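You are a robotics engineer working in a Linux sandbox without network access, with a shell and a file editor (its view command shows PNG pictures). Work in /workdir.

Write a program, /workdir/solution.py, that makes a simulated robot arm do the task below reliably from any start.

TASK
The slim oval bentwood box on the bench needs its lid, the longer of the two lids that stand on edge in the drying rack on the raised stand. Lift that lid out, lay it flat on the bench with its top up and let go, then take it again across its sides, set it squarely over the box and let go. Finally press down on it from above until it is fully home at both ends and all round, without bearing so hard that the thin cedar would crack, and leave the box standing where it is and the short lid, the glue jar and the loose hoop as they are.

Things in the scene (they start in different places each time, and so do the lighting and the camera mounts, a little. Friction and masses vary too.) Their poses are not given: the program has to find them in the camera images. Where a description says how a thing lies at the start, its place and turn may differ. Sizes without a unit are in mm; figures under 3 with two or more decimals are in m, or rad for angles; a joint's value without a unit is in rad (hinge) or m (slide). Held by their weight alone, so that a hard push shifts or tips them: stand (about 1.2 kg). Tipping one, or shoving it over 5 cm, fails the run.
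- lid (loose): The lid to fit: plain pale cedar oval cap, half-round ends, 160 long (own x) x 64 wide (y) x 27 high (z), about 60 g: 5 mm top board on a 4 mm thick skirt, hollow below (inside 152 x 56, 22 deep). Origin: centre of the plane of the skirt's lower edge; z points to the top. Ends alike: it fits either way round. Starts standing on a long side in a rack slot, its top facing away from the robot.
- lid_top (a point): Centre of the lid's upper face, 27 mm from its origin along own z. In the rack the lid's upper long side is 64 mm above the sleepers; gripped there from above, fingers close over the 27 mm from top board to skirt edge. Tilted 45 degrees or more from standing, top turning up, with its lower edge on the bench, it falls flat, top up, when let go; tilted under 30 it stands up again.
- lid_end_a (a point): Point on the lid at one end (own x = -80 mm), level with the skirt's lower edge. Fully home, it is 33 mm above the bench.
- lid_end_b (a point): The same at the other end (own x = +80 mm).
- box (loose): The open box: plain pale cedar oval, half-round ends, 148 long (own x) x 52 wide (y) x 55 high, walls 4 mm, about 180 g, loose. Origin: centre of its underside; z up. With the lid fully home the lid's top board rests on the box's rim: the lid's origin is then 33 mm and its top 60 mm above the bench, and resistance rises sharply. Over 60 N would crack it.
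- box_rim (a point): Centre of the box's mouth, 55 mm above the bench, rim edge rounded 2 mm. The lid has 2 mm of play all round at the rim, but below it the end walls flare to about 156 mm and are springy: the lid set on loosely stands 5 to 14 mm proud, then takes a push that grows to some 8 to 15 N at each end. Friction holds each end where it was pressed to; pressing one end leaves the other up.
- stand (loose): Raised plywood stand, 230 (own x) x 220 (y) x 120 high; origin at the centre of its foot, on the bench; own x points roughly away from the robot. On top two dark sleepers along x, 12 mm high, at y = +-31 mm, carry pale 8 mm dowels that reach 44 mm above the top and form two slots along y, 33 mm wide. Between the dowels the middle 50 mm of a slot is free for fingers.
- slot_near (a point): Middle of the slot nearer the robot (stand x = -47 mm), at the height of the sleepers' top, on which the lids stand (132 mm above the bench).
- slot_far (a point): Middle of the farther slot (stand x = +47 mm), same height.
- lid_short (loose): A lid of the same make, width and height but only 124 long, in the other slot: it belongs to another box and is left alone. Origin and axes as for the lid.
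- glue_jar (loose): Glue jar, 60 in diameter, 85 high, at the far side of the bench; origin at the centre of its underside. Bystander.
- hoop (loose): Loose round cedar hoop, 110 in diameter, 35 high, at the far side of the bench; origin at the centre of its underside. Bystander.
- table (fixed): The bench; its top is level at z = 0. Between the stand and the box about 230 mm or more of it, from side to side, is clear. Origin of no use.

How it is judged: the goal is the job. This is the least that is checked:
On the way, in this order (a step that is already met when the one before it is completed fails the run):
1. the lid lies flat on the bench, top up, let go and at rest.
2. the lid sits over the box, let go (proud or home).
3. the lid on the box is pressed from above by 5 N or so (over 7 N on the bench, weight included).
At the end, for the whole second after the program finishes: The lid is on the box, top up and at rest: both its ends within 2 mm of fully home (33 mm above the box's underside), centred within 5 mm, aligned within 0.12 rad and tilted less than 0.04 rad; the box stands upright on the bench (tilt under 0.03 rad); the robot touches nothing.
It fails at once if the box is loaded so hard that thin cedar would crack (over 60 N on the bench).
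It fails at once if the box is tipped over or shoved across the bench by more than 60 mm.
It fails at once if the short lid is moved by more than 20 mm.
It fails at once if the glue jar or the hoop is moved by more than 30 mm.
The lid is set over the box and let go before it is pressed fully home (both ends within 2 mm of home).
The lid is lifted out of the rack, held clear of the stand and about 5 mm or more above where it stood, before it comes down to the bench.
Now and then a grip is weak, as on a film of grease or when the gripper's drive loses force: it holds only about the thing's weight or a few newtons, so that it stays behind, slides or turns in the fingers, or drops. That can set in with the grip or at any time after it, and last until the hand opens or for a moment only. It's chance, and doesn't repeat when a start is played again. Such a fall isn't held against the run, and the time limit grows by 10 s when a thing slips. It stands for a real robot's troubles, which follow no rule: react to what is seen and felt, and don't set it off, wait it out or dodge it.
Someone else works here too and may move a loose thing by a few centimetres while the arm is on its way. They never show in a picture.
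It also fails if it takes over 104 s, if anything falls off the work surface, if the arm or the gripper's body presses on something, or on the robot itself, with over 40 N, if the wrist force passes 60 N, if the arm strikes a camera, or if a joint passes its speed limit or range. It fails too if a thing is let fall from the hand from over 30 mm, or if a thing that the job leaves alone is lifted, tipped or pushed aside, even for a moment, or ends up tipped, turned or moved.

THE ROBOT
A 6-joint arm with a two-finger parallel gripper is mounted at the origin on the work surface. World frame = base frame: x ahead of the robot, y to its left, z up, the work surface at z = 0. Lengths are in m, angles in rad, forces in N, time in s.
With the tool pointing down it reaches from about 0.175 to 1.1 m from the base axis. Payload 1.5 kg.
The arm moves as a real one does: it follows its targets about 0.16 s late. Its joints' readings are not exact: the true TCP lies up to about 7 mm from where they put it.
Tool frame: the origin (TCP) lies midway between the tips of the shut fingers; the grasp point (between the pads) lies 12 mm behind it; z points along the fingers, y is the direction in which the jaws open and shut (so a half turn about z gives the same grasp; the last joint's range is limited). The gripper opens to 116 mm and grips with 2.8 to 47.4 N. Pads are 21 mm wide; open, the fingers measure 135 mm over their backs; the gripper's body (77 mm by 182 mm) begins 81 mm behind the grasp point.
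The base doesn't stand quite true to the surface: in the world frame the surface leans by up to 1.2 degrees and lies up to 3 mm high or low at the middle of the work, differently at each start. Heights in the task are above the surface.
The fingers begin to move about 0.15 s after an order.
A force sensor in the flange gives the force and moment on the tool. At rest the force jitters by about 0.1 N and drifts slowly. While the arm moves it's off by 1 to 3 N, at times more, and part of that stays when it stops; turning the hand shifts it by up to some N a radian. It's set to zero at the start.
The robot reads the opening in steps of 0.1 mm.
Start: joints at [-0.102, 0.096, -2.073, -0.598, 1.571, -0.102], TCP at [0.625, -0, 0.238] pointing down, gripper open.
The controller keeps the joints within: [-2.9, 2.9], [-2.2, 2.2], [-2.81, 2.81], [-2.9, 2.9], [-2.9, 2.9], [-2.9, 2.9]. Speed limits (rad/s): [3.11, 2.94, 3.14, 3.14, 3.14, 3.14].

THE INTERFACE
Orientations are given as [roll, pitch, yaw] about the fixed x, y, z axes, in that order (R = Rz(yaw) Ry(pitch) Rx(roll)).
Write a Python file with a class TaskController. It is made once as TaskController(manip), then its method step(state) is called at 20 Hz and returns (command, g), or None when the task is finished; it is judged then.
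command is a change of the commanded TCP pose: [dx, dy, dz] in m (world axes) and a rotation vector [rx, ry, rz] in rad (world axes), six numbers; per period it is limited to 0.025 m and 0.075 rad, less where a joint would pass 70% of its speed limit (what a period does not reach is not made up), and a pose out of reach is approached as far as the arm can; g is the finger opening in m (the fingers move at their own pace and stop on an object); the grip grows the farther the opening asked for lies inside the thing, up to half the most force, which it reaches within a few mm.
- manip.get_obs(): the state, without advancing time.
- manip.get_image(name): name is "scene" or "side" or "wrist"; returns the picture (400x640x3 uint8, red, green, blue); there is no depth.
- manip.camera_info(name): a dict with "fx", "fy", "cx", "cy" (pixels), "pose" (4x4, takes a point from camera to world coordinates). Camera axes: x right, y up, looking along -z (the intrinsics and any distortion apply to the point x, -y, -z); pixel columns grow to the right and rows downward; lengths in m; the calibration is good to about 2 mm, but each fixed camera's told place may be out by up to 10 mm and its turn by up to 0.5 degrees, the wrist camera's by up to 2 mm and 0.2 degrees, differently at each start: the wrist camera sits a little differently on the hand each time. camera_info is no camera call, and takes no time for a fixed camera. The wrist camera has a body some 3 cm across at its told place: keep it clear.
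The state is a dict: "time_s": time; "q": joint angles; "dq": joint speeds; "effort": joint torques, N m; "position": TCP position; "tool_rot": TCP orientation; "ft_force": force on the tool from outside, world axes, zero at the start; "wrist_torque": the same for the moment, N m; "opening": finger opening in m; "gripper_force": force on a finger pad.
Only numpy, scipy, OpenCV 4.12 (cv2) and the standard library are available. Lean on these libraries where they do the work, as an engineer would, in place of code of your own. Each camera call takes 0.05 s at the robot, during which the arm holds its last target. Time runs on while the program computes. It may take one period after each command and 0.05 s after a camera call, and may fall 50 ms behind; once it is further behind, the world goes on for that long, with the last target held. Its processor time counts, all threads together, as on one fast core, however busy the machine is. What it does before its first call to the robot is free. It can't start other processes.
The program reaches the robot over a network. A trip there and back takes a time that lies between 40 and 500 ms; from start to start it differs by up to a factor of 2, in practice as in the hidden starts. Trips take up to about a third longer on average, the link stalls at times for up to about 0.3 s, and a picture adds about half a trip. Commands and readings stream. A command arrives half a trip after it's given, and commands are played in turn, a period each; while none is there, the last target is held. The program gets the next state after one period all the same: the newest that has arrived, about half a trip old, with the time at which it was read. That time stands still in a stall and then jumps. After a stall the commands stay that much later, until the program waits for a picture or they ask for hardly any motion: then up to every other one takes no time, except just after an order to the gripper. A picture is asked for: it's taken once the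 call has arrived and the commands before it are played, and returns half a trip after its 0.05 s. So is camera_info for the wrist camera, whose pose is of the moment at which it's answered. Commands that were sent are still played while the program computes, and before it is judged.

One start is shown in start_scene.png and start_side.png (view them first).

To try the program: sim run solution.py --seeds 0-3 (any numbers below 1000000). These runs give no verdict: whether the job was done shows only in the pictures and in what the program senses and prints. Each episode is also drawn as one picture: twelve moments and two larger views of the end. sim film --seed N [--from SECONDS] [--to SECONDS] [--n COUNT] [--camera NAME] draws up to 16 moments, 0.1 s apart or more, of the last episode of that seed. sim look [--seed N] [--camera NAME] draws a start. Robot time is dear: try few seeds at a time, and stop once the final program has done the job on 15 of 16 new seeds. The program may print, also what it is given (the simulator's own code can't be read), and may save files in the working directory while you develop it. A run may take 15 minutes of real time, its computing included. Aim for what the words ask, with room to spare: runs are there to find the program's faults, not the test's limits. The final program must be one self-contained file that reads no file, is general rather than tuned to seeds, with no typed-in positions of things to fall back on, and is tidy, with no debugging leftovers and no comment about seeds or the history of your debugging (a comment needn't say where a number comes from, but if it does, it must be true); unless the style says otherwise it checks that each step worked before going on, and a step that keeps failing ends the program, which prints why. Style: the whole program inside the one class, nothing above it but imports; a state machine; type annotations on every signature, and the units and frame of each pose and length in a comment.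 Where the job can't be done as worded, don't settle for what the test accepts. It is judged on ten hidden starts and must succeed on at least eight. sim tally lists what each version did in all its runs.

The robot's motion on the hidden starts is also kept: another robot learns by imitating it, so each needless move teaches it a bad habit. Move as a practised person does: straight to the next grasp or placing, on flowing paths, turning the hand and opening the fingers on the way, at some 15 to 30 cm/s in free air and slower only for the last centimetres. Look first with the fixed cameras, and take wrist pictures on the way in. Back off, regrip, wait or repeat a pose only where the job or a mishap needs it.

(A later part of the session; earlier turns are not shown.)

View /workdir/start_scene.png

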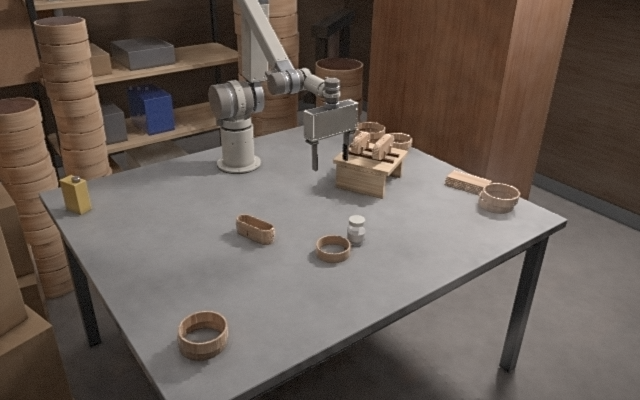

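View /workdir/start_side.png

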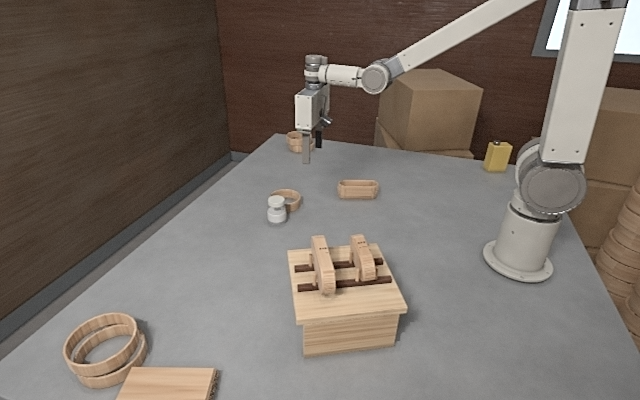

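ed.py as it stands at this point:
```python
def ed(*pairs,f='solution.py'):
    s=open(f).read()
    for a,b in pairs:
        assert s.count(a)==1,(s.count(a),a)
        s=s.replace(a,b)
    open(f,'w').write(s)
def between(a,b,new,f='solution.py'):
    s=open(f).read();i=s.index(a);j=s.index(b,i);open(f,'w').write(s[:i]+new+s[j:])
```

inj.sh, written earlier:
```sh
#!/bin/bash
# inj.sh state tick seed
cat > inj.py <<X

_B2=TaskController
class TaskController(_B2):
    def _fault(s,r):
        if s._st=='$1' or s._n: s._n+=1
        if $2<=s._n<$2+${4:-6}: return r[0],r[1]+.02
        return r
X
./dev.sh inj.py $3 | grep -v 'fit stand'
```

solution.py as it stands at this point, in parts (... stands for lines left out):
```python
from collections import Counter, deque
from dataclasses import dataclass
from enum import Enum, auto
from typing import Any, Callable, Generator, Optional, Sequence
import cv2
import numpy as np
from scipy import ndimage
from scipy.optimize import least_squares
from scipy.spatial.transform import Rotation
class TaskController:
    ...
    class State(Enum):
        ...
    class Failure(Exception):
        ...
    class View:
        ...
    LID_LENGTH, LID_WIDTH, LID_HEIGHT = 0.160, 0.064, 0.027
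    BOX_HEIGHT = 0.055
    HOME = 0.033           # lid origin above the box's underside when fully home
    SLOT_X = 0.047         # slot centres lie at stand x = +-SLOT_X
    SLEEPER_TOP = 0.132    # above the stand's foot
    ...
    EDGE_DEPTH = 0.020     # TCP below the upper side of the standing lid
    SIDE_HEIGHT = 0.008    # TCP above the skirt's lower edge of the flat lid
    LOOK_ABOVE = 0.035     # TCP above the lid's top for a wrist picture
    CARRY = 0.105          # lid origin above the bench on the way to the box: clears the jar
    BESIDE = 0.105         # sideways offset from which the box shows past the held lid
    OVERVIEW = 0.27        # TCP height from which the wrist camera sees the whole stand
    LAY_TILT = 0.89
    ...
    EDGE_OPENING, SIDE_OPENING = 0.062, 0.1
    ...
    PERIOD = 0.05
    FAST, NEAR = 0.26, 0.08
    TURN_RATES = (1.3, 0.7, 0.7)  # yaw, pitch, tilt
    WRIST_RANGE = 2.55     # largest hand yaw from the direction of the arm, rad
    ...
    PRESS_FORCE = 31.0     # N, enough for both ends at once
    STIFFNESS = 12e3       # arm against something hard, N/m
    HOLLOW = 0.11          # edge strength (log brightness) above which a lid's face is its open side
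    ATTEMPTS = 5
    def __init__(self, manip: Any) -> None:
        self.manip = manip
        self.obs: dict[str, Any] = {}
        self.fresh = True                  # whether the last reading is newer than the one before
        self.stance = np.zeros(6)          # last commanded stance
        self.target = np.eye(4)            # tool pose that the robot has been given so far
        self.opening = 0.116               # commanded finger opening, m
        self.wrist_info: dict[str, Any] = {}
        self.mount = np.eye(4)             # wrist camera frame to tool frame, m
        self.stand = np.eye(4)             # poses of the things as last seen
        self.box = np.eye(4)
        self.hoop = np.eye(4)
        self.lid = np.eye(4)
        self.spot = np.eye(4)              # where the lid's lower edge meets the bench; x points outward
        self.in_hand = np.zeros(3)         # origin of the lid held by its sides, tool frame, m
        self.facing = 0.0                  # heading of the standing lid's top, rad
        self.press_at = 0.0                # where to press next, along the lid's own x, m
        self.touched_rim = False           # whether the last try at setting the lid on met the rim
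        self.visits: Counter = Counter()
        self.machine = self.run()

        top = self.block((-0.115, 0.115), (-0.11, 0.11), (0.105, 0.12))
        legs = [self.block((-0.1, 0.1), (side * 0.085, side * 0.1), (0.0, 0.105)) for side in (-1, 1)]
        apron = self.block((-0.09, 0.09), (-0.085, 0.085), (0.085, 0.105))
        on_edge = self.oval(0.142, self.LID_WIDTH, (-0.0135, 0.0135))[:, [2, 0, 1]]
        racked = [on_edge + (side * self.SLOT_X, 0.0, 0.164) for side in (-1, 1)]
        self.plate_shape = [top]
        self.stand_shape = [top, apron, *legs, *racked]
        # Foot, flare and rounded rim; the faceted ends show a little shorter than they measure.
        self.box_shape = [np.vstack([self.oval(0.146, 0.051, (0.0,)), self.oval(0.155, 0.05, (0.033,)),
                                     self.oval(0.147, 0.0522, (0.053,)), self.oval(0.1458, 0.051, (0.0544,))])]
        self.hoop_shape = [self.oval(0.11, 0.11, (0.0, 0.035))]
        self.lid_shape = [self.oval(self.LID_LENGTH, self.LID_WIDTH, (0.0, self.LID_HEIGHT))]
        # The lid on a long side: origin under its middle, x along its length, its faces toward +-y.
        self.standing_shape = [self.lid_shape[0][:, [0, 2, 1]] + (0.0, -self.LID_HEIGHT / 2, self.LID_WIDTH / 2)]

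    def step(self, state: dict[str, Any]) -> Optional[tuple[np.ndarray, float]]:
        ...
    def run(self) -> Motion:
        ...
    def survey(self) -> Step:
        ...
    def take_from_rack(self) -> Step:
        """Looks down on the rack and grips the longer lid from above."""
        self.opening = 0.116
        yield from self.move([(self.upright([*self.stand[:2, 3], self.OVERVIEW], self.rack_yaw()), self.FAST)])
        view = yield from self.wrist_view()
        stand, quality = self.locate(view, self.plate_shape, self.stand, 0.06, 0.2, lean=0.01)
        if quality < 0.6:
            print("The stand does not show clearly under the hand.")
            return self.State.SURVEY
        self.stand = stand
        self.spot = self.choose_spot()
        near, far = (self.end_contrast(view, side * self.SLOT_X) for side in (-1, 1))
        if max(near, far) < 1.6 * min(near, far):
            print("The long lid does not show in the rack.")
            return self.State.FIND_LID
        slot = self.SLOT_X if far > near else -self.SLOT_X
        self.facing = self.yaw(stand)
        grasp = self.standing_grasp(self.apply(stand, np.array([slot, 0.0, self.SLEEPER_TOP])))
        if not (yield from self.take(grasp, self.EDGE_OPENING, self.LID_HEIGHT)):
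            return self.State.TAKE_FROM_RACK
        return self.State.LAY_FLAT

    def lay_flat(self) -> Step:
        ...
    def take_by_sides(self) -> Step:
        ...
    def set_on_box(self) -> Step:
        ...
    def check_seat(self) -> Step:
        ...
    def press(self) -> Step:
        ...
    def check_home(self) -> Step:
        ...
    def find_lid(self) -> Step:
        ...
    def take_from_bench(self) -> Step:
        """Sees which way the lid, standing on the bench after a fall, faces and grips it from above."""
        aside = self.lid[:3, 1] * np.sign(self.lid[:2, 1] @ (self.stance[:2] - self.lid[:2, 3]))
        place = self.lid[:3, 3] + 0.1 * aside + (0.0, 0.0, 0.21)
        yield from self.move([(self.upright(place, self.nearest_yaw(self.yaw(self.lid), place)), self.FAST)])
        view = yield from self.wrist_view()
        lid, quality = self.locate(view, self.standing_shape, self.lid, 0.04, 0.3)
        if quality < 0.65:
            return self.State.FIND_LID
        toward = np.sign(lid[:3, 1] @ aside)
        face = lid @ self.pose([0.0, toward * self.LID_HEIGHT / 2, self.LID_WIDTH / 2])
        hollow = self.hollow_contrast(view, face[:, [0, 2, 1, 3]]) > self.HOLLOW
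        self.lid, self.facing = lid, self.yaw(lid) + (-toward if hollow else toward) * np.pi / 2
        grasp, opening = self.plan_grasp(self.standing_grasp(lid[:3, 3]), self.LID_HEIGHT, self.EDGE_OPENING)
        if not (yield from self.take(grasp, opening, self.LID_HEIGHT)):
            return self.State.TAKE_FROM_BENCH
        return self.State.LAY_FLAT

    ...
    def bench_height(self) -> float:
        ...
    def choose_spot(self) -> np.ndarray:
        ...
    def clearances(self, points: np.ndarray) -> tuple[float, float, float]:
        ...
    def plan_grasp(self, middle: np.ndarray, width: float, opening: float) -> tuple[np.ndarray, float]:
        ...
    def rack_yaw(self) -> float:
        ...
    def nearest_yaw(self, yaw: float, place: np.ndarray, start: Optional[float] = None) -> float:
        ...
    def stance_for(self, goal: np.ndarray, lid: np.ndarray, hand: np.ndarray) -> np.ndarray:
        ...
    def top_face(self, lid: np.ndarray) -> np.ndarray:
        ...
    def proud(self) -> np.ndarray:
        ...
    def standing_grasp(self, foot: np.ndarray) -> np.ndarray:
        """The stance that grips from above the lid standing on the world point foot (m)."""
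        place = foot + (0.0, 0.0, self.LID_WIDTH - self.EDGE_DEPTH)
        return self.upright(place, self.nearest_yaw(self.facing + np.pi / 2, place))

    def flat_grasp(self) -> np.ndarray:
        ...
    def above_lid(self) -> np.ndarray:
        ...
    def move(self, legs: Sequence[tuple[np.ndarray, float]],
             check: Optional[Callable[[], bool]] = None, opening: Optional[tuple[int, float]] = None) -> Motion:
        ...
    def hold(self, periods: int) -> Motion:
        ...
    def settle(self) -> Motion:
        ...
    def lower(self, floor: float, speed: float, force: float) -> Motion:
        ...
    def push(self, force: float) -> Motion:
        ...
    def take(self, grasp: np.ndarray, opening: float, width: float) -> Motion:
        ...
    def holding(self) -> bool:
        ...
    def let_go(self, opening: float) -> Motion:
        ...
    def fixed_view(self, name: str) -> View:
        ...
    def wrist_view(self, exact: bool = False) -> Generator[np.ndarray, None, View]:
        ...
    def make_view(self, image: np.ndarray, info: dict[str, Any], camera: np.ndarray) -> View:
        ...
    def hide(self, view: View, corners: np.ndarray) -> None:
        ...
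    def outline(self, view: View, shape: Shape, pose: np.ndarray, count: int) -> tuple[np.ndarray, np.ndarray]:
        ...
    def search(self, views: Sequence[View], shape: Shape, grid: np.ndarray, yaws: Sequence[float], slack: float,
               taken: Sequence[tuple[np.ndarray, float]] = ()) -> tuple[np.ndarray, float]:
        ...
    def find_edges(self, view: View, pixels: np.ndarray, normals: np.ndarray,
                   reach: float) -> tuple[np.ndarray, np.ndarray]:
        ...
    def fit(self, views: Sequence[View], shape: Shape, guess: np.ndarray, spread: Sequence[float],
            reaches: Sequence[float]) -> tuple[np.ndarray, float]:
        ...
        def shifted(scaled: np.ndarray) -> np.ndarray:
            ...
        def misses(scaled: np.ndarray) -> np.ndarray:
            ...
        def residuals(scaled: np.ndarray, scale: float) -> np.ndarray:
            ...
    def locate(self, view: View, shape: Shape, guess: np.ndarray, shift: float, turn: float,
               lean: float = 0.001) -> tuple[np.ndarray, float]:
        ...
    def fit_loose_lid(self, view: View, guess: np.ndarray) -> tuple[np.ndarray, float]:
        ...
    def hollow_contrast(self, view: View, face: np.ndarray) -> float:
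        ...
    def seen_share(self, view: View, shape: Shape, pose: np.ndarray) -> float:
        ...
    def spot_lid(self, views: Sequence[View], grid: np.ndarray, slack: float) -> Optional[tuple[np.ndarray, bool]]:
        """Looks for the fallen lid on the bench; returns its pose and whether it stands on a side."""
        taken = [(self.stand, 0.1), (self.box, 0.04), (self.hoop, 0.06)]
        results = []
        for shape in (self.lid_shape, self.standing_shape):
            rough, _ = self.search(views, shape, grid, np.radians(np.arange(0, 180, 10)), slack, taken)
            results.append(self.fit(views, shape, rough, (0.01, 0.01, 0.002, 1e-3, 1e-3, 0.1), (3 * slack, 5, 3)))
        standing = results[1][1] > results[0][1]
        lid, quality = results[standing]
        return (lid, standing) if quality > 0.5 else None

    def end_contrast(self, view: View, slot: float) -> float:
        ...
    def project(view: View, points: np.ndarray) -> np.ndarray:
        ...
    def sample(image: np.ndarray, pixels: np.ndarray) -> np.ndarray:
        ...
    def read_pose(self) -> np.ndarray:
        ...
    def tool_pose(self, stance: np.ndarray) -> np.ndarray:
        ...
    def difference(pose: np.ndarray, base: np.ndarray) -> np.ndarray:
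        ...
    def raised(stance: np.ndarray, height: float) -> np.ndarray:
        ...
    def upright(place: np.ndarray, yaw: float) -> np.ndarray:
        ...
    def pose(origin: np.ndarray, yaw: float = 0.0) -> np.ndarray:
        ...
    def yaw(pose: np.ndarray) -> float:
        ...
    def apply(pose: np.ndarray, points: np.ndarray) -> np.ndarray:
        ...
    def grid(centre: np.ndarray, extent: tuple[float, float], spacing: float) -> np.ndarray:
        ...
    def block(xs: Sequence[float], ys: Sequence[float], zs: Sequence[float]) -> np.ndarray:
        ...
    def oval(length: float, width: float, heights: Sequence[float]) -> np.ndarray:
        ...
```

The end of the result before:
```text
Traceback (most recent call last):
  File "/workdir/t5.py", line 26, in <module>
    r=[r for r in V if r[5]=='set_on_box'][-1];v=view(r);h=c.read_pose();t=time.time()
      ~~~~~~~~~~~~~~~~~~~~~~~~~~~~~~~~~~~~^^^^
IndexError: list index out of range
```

```bash
cd /workdir; rm data/r0.pkl; python3 t5.py
```

```text
0 t 0.27 spot [529.4 -26.2] room [114.9 109.3  96. ]
1 t 0.26 spot [527.2 -54.7] room [ 19.9  24.3 180.5] dS [9.1 6.  6.3] dB [10.9 -3.4] q 0.99 0.97 0.84 dz 1.5 t 0.04 [ 480.5 -209.9    0. ] [-1.3  0.5]
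2 t 0.21 spot [529.5  23.1] room [157.1 157.8 128.7] dS [12.3 13.5  6.1] dB [ 5.5 11.8] q 1.00 1.00 1.00 dz -1.2 t 0.04 [ 580.6 -244.1   -8.2] [-0.3  0.3]
3 t 0.22 spot [549.9 106.1] room [174.7  88.5 214.2] dS [12.1 -9.1 16. ] dB [6.3 2.3] q 1.00 0.99 0.99 dz 1.4 t 0.04 [545.  303.8  -3.9] [0.3 0.2]
4 t 0.26 spot [530.    5.3] room [153.1 136.8 153.4] dS [ 2.5 12.   7. ] dB [ 2.5 -2.2] q 0.96 1.00 1.00 dz -0.4 t 0.04 [ 612.2 -264.6   -0.7] [0.2 0.9]
Traceback (most recent call last):
  File "/workdir/t5.py", line 31, in <module>
    v=view([r for r in V if r[5]=='find_lid'][0]);t=time.time();p=c.obs['position']*(1,1,0);print(c.spot_lid([v],c.grid(p,(.24,.24),.006),4.)[0][:3,3]*1e3,time.time()-t)
                                                                                                  ~~~~~~~~~~~~~~~~~~~~~~~~~~~~~~~~~~~~~~~~~~~^^^
TypeError: 'NoneType' object is not subscriptable
```

```bash
cd /workdir; python3 - <<'E'
s=open('t5.py').read()
s=s[:s.index('    if s==4:')]+'''    if s==4:
        v=view([r for r in V if r[5]=='find_lid'][0]);t=time.time();p=c.obs['position']*(1,1,0)
        T,sc=c.search([v],c.standing_shape,c.grid(p,(.24,.24),.006),np.radians(np.arange(0,180,10)),4.,[(c.stand,.1)]);print(T[:3,3]*1e3,np.degrees(c.yaw(T)),sc,time.time()-t)
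        for rs in((12,5,3),(20,12,5,3)):
            U,q=c.fit([v],c.standing_shape,T,(.01,.01,.002,1e-3,1e-3,.1),rs);print(U[:3,3]*1e3,np.degrees(c.yaw(U)),q)
        im=cv2.resize(v.colour[:,:,::-1].astype('u1'),None,fx=3,fy=3)
        for X,col in((T,(0,0,255)),(U,(0,255,0))):
          for u in c.project(v,c.apply(X,c.outline(v,c.standing_shape,X,100)[0])): cv2.circle(im,tuple((u*3+1).astype(int)),2,col,-1)
        cv2.imwrite('a.png',im[250:850,850:1400])
'''
open('t5.py','w').write(s)
E
python3 t5.py | tail -n +5
```

View /workdir/a.png

```text
4 t 0.26 spot [530.    5.3] room [153.1 136.8 153.4] dS [ 2.5 12.   7. ] dB [ 2.5 -2.2] q 0.96 1.00 1.00 dz -0.4 t 0.04 [ 612.2 -264.6   -0.7] [0.2 0.9]
[463.4  29.5   0. ] 110.0 0.6610321998596191 0.04325985908508301
[464.   26.2   1.5] 110.1969288745598 0.42
[464.   26.3   1.5] 110.17522512292022 0.42
5 t 0.23 spot [530.  -1.] room [ 53.2  62.  136.6] dS [ 7.4 -8.4 15.5] dB [ 7.5 -2.5] q 0.99 0.99 1.00 dz 0.2 t 0.04 [553.4 203.4  -0.8] [0.9 0.1]
6 t 0.20 spot [526.6 -59.6] room [ 91.   61.3 118.1] dS [5.8 0.5 1.6] dB [ 4.8 -5.7] q 0.96 1.00 1.00 dz 2.8 t 0.04 [ 515.9 -263.6    1.7] [-0.3  0.8]
7 t 0.24 spot [522.9  86.3] room [138.4 106.2 149.7]
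8 t 0.25 spot [ 550.1 -104.7] room [ 31.7  30.  177.8] dS [ 8.2 -6.8  7.6] dB [ 18.5 -15.4] q 0.97 1.00 1.00 dz -0.2 t 0.03 [ 409.1 -251.5   -1.9] [-0.5  0.9]
9 t 0.28 spot [526.8  57.9] room [105.2 107.5 105.4] dS [8.6 7.7 4.7] dB [-0.5 30.3] q 1.00 0.78 0.91 dz -0.3 t 0.04 [616.8 214.7  -6.9] [0.4 1.2]
10 t 0.29 spot [ 480.2 -224.3] room [171.6  71.4 271.7]
11 t 0.23 spot [ 519.7 -104.2] room [ 58.1  62.1 149. ]
```

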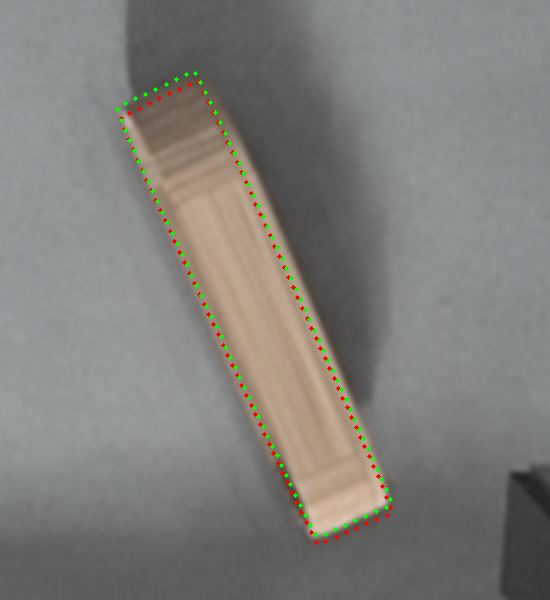

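```bash
cd /workdir; python3 - <<'E'
from ed import *
ed(("""        # Foot, flare and rounded rim; the faceted ends show a little shorter than they measure.
        self.box_shape = [np.vstack([self.oval(0.146, 0.051, (0.0,)), self.oval(0.155, 0.05, (0.033,)),
                                     self.oval(0.147, 0.0522, (0.053,)), self.oval(0.1458, 0.051, (0.0544,))])]
""","""        # The box as its silhouette shows it: foot, flare and rounded rim.
        self.box_shape = [np.vstack([self.oval(0.1465, 0.051, (0.0,)), self.oval(0.156, 0.05, (0.033,)),
                                     self.oval(0.1476, 0.0524, (0.053,)), self.oval(0.1464, 0.0512, (0.0544,))])]
"""),
("""        for shape in (self.lid_shape, self.standing_shape):
""","""        for shape, lean in ((self.lid_shape, 0.005), (self.standing_shape, 0.02)):
"""),("(0.01, 0.01, 0.002, 1e-3, 1e-3, 0.1), (3 * slack","(0.01, 0.01, 0.001, lean, lean, 0.1), (3 * slack"),
("self.lid, 0.04, 0.3)","self.lid, 0.04, 0.3, lean=0.01)"),
("""self.plan_grasp(self.standing_grasp(lid[:3, 3]), self.LID_HEIGHT, self.EDGE_OPENING)""","""self.plan_grasp(self.standing_grasp(lid), self.LID_HEIGHT, self.EDGE_OPENING)"""),
("self.standing_grasp(self.apply(stand, np.array([slot, 0.0, self.SLEEPER_TOP])))","self.standing_grasp(stand @ self.pose([slot, 0.0, self.SLEEPER_TOP]))"),
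('''standing on the world point foot (m)."""
        place = foot + (0.0, 0.0, self.LID_WIDTH - self.EDGE_DEPTH)''','''standing on the origin of the pose foot."""
        place = self.apply(foot, np.array([0.0, 0.0, self.LID_WIDTH - self.EDGE_DEPTH]))'''),
)
s=open('t5.py').read()
s=s[:s.index('    if s==4:')]+'''    if s==4:
        v=view([r for r in V if r[5]=='find_lid'][0]);p=c.obs['position']*(1,1,0);T,st=c.spot_lid([v],c.grid(p,(.24,.24),.006),4.);print(T[:3,3]*1e3,np.degrees(T[2,:2]),st)
    if s==9:
        v=view((0,d['wrist'],0,0,d['st']));T,q=c.locate(v,c.box_shape,B0,.06,.4);print('at start',T[:3,3]*1e3,q)
'''
open('t5.py','w').write(s)
E
python3 t5.py | cut -c1-3,50-; ./inj.sh lay_flat 11 6; ./inj.sh lay_flat 18 7;  ./inj.sh lay_flat 24 10
```

```text
0 t.9]
1 t.5] dS [9.1 6.  6.3] dB [11. -3.] q 0.99 0.97 0.84 dz 0.9 t 0.04 [ 480.4 -210.2   -0.6] [-1.3  0.5]
2 t.7] dS [12.3 13.5  6.1] dB [ 5.2 11.9] q 1.00 1.00 1.00 dz -2.0 t 0.04 [ 581.  -244.4   -9.1] [-0.3  0.3]
3 t.2] dS [12.1 -9.1 16. ] dB [6.7 2.4] q 1.00 0.99 0.99 dz 0.9 t 0.04 [544.7 304.   -4.4] [0.3 0.2]
4 t.4] dS [ 2.5 12.   7. ] dB [ 3.  -2.2] q 0.96 1.00 1.00 dz -1.1 t 0.03 [ 611.8 -264.5   -1.4] [0.2 0.9]
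[46
5 t] dS [ 7.4 -8.4 15.5] dB [ 7.4 -2.4] q 0.99 0.99 1.00 dz -0.5 t 0.04 [553.7 203.3  -1.5] [0.9 0.1]
6 t.2] dS [5.8 0.5 1.6] dB [ 4.4 -6. ] q 0.96 1.00 1.00 dz 2.0 t 0.04 [ 516.3 -263.3    0.9] [-0.3  0.8]
7 t.6]
8 t77.9] dS [ 8.2 -6.8  7.6] dB [ 18.5 -15.6] q 0.97 1.00 0.99 dz -0.9 t 0.04 [ 408.9 -251.8   -2.6] [-0.4  0.9]
9 t.3] dS [8.6 7.7 4.7] dB [-0.3 29.3] q 1.00 0.78 0.90 dz -1.5 t 0.03 [617.  215.1  -8.1] [0.4 1.2]
at 
10 271.7]
11 148.9]
seed 6: ran (25.02 s, 1.46 s of it while the program computed)
  peaks (forces smoothed over 0.04 s; joint_speed as a share of its limit): {'wrist_N': 3.97, 'joint_speed': 0.55}
    [0.0] survey
         fit box_shape 2 [ 520.7 -269.4    0.3] yaw 69.0 tilt [ 0. -0.] q 0.98
    [0.0] take_from_rack
         fit plate_shape 1 [531.7 248.5  -1.4] yaw 10.4 tilt [-0.8  0.2] q 0.95
         ends 0.053
         ends 0.327
    [4.7] lay_flat
    The lid slipped on the way to the bench.
    [6.2] find_lid
         fit lid_shape 1 [487.3 162.7  -0.1] yaw 10.4 tilt [-0. -0.] q 0.30
         fit standing_shape 1 [525.6 151.1  -0.2] yaw 10.8 tilt [0.1 1.3] q 0.38
         fit lid_shape 2 [ 522.2 -270.    11.3] yaw 75.8 tilt [-0.6  0.1] q 0.56
         fit standing_shape 2 [ 520.3 -267.9   -1.1] yaw 68.8 tilt [-0.7  1.9] q 0.89
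    [7.9] take_from_bench
         fit standing_shape 1 [ 531.1 -263.6  -13.7] yaw 67.4 tilt [-0.3  1.2] q 0.40
    [11.2] find_lid
         fit lid_shape 1 [ 531.1 -244.7   -3.2] yaw 68.0 tilt [ 0.  -0.3] q 0.29
         fit standing_shape 1 [ 533.1 -251.3   -0.3] yaw 68.1 tilt [0.6 1.1] q 0.33
         fit lid_shape 2 [ 522.2 -271.1   11.2] yaw 75.3 tilt [-0.7  0.1] q 0.57
         fit standing_shape 2 [ 520.4 -268.1   -1.1] yaw 68.6 tilt [-0.7  1.8] q 0.88
    [12.5] take_from_bench
         fit standing_shape 1 [ 530.3 -263.2  -13.1] yaw 67.2 tilt [-0.4  1.2] q 0.41
    [14.3] find_lid
         fit lid_shape 1 [ 531.4 -232.4   -2.4] yaw 68.8 tilt [ 0.1 -0.2] q 0.24
         fit standing_shape 1 [ 532.9 -243.6   -0.4] yaw 68.3 tilt [0.4 0.6] q 0.27
         fit lid_shape 2 [ 522.1 -271.1   11.1] yaw 75.1 tilt [-0.7  0.1] q 0.58
         fit standing_shape 2 [ 520.4 -268.1   -1.2] yaw 68.7 tilt [-0.5  2. ] q 0.89
    [15.5] take_from_bench
         fit standing_shape 1 [ 530.1 -262.9  -13.3] yaw 67.1 tilt [-0.4  1.2] q 0.41
    [17.5] find_lid
         fit lid_shape 1 [ 529.7 -244.9   -3.1] yaw 67.9 tilt [ 0.  -0.3] q 0.29
         fit standing_shape 1 [ 533.4 -248.5   -0.4] yaw 68.3 tilt [0.5 0.7] q 0.32
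         fit lid_shape 2 [ 521.9 -270.4   11.3] yaw 75.0 tilt [-0.7  0.1] q 0.57
         fit standing_shape 2 [ 520.4 -267.9   -1.1] yaw 68.4 tilt [-0.6  1.9] q 0.88
    [18.6] take_from_bench
         fit standing_shape 1 [ 527.2 -264.5   -7.7] yaw 67.0 tilt [-0.4  1.2] q 0.41
    [20.6] find_lid
         fit lid_shape 1 [ 530.1 -244.2   -3.1] yaw 68.3 tilt [ 0.  -0.3] q 0.26
         fit standing_shape 1 [ 533.5 -248.6   -0.4] yaw 68.2 tilt [0.4 0.5] q 0.31
         fit lid_shape 2 [ 522.2 -271.1   11.2] yaw 75.4 tilt [-0.7  0.1] q 0.58
         fit standing_shape 2 [ 520.3 -268.1   -1.3] yaw 68.8 tilt [-0.7  1.9] q 0.90
    [21.7] take_from_bench
         fit standing_shape 1 [ 530.1 -263.2  -13.2] yaw 67.3 tilt [-0.4  1.2] q 0.40
    Stopped in FIND_LID: it did not work in 5 attempts
seed 6 drawn, picture: /workdir/pics/film_41_6.png
seed 7: ran (27.19 s, 1.04 s of it while the program computed)
  peaks (forces smoothed over 0.04 s; joint_speed as a share of its limit): {'wrist_N': 4.0, 'joint_speed': 0.5}
    [0.0] survey
         fit box_shape 2 [439.7 336.    0.2] yaw 145.0 tilt [ 0. -0.] q 0.66
    [0.0] take_from_rack
         fit plate_shape 1 [ 533.9 -290.3  -11.8] yaw -16.7 tilt [-0.1  0.5] q 0.96
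         ends 0.315
         ends 0.058
    [4.9] lay_flat
    The lid slipped on the way to the bench.
    [6.7] find_lid
         fit lid_shape 1 [595.9 -83.   -5.5] yaw 106.0 tilt [-0.1 -0.5] q 0.91
         fit standing_shape 1 [577.5 -83.1  -5.7] yaw 106.5 tilt [3.  1.6] q 0.37
    [10.2] take_by_sides
         fit lid_shape 1 [595.2 -79.5  -3. ] yaw 106.6 tilt [ 0.4 -0.2] q 0.94
         hollow 0.573
    The lid does not lie flat and top up where it was left.
    [10.8] find_lid
         fit lid_shape 1 [595.3 -81.2  -2.2] yaw 106.5 tilt [-0.  0.] q 0.94
         fit standing_shape 1 [ 577.1 -203.6   -3.8] yaw 163.1 tilt [-0.1  0.4] q 0.36
    [14.1] take_by_sides
         fit lid_shape 1 [595.4 -79.9  -3.1] yaw 106.6 tilt [ 0.4 -0.2] q 0.94
         hollow 0.589
    The lid does not lie flat and top up where it was left.
    [14.6] find_lid
         fit lid_shape 1 [596.7 -81.6  -1.8] yaw 106.6 tilt [-0.1  0. ] q 0.94
         fit standing_shape 1 [ 536.5 -191.2   -3.8] yaw 162.7 tilt [0.2 0.5] q 0.38
    [17.8] take_by_sides
         fit lid_shape 1 [595.4 -80.3  -3. ] yaw 106.6 tilt [ 0.4 -0.2] q 0.94
         hollow 0.624
    The lid does not lie flat and top up where it was left.
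    [18.4] find_lid
         fit lid_shape 1 [596.7 -81.6  -2. ] yaw 106.6 tilt [-0.  0.] q 0.94
         fit standing_shape 1 [ 537.2 -191.4   -3.8] yaw 162.8 tilt [0.2 0.4] q 0.38
    [21.6] take_by_sides
         fit lid_shape 1 [595.4 -80.3  -3. ] yaw 106.5 tilt [ 0.4 -0.2] q 0.94
         hollow 0.646
    The lid does not lie flat and top up where it was left.
    [22.1] find_lid
         fit lid_shape 1 [596.7 -81.6  -2. ] yaw 106.5 tilt [-0.1  0. ] q 0.94
         fit standing_shape 1 [ 537.3 -191.5   -3.8] yaw 162.8 tilt [0.2 0.5] q 0.38
    [25.3] take_by_sides
         fit lid_shape 1 [595.4 -80.3  -2.9] yaw 106.5 tilt [ 0.4 -0.2] q 0.94
         hollow 0.616
    The lid does not lie flat and top up where it was left.
    Stopped in FIND_LID: it did not work in 5 attempts
seed 7 drawn, picture: /workdir/pics/film_42_7.png
seed 10: ran (26.1 s, 1.04 s of it while the program computed)
  peaks (forces smoothed over 0.04 s; joint_speed as a share of its limit): {'wrist_N': 4.1, 'joint_speed': 0.53}
    [0.0] survey
         fit box_shape 2 [ 603.  -326.4   -0.1] yaw 108.0 tilt [0. 0.] q 0.93
    [0.0] take_from_rack
         fit plate_shape 1 [443.  169.5  -4.6] yaw 24.8 tilt [-1.   0.5] q 0.99
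         ends 0.052
         ends 0.614
    [4.3] lay_flat
    The lid slipped on the way to the bench.
    [6.5] find_lid
         fit lid_shape 1 [530.1 -45.7  -5.1] yaw 41.3 tilt [-0.4 -0.3] q 0.91
         fit standing_shape 1 [519.  -39.7  -2. ] yaw 41.4 tilt [-1.2 -0.9] q 0.35
    [10.2] take_by_sides
         fit lid_shape 1 [530.7 -48.   -2.1] yaw 41.5 tilt [-0.8  0.8] q 1.00
         hollow 0.543
    The lid does not lie flat and top up where it was left.
    [10.7] find_lid
         fit lid_shape 1 [532.1 -49.6  -1.4] yaw 41.5 tilt [-0.1 -0. ] q 1.00
         fit standing_shape 1 [522.4 -37.   -2. ] yaw 41.3 tilt [-0.5 -0.2] q 0.33
    [13.8] take_by_sides
         fit lid_shape 1 [530.8 -48.9  -2.7] yaw 41.4 tilt [-0.8  0.8] q 1.00
         hollow 0.595
    The lid does not lie flat and top up where it was left.
    [14.2] find_lid
         fit lid_shape 1 [532.1 -49.6  -1.4] yaw 41.5 tilt [-0.1  0. ] q 1.00
         fit standing_shape 1 [522.3 -37.7  -2.1] yaw 41.4 tilt [-0.7 -0.2] q 0.33
    [17.2] take_by_sides
         fit lid_shape 1 [530.9 -48.1  -2.3] yaw 41.5 tilt [-0.8  0.8] q 1.00
         hollow 0.556
    The lid does not lie flat and top up where it was left.
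    [17.7] find_lid
         fit lid_shape 1 [532.3 -49.6  -1.6] yaw 41.5 tilt [-0.2  0. ] q 1.00
         fit standing_shape 1 [522.6 -37.5  -2. ] yaw 41.4 tilt [-0.6 -0.2] q 0.33
    [20.8] take_by_sides
         fit lid_shape 1 [531.  -48.1  -2.1] yaw 41.5 tilt [-0.8  0.8] q 1.00
         hollow 0.553
    The lid does not lie flat and top up where it was left.
    [21.2] find_lid
         fit lid_shape 1 [532.2 -49.6  -1.3] yaw 41.5 tilt [-0.1  0. ] q 1.00
         fit standing_shape 1 [522.3 -37.8  -2.1] yaw 41.4 tilt [-0.7 -0.3] q 0.33
    [24.3] take_by_sides
         fit lid_shape 1 [531.  -48.1  -2.1] yaw 41.5 tilt [-0.8  0.8] q 1.00
         hollow 0.543
    The lid does not lie flat and top up where it was left.
    Stopped in FIND_LID: it did not work in 5 attempts
seed 10 drawn, picture: /workdir/pics/film_43_10.png
```

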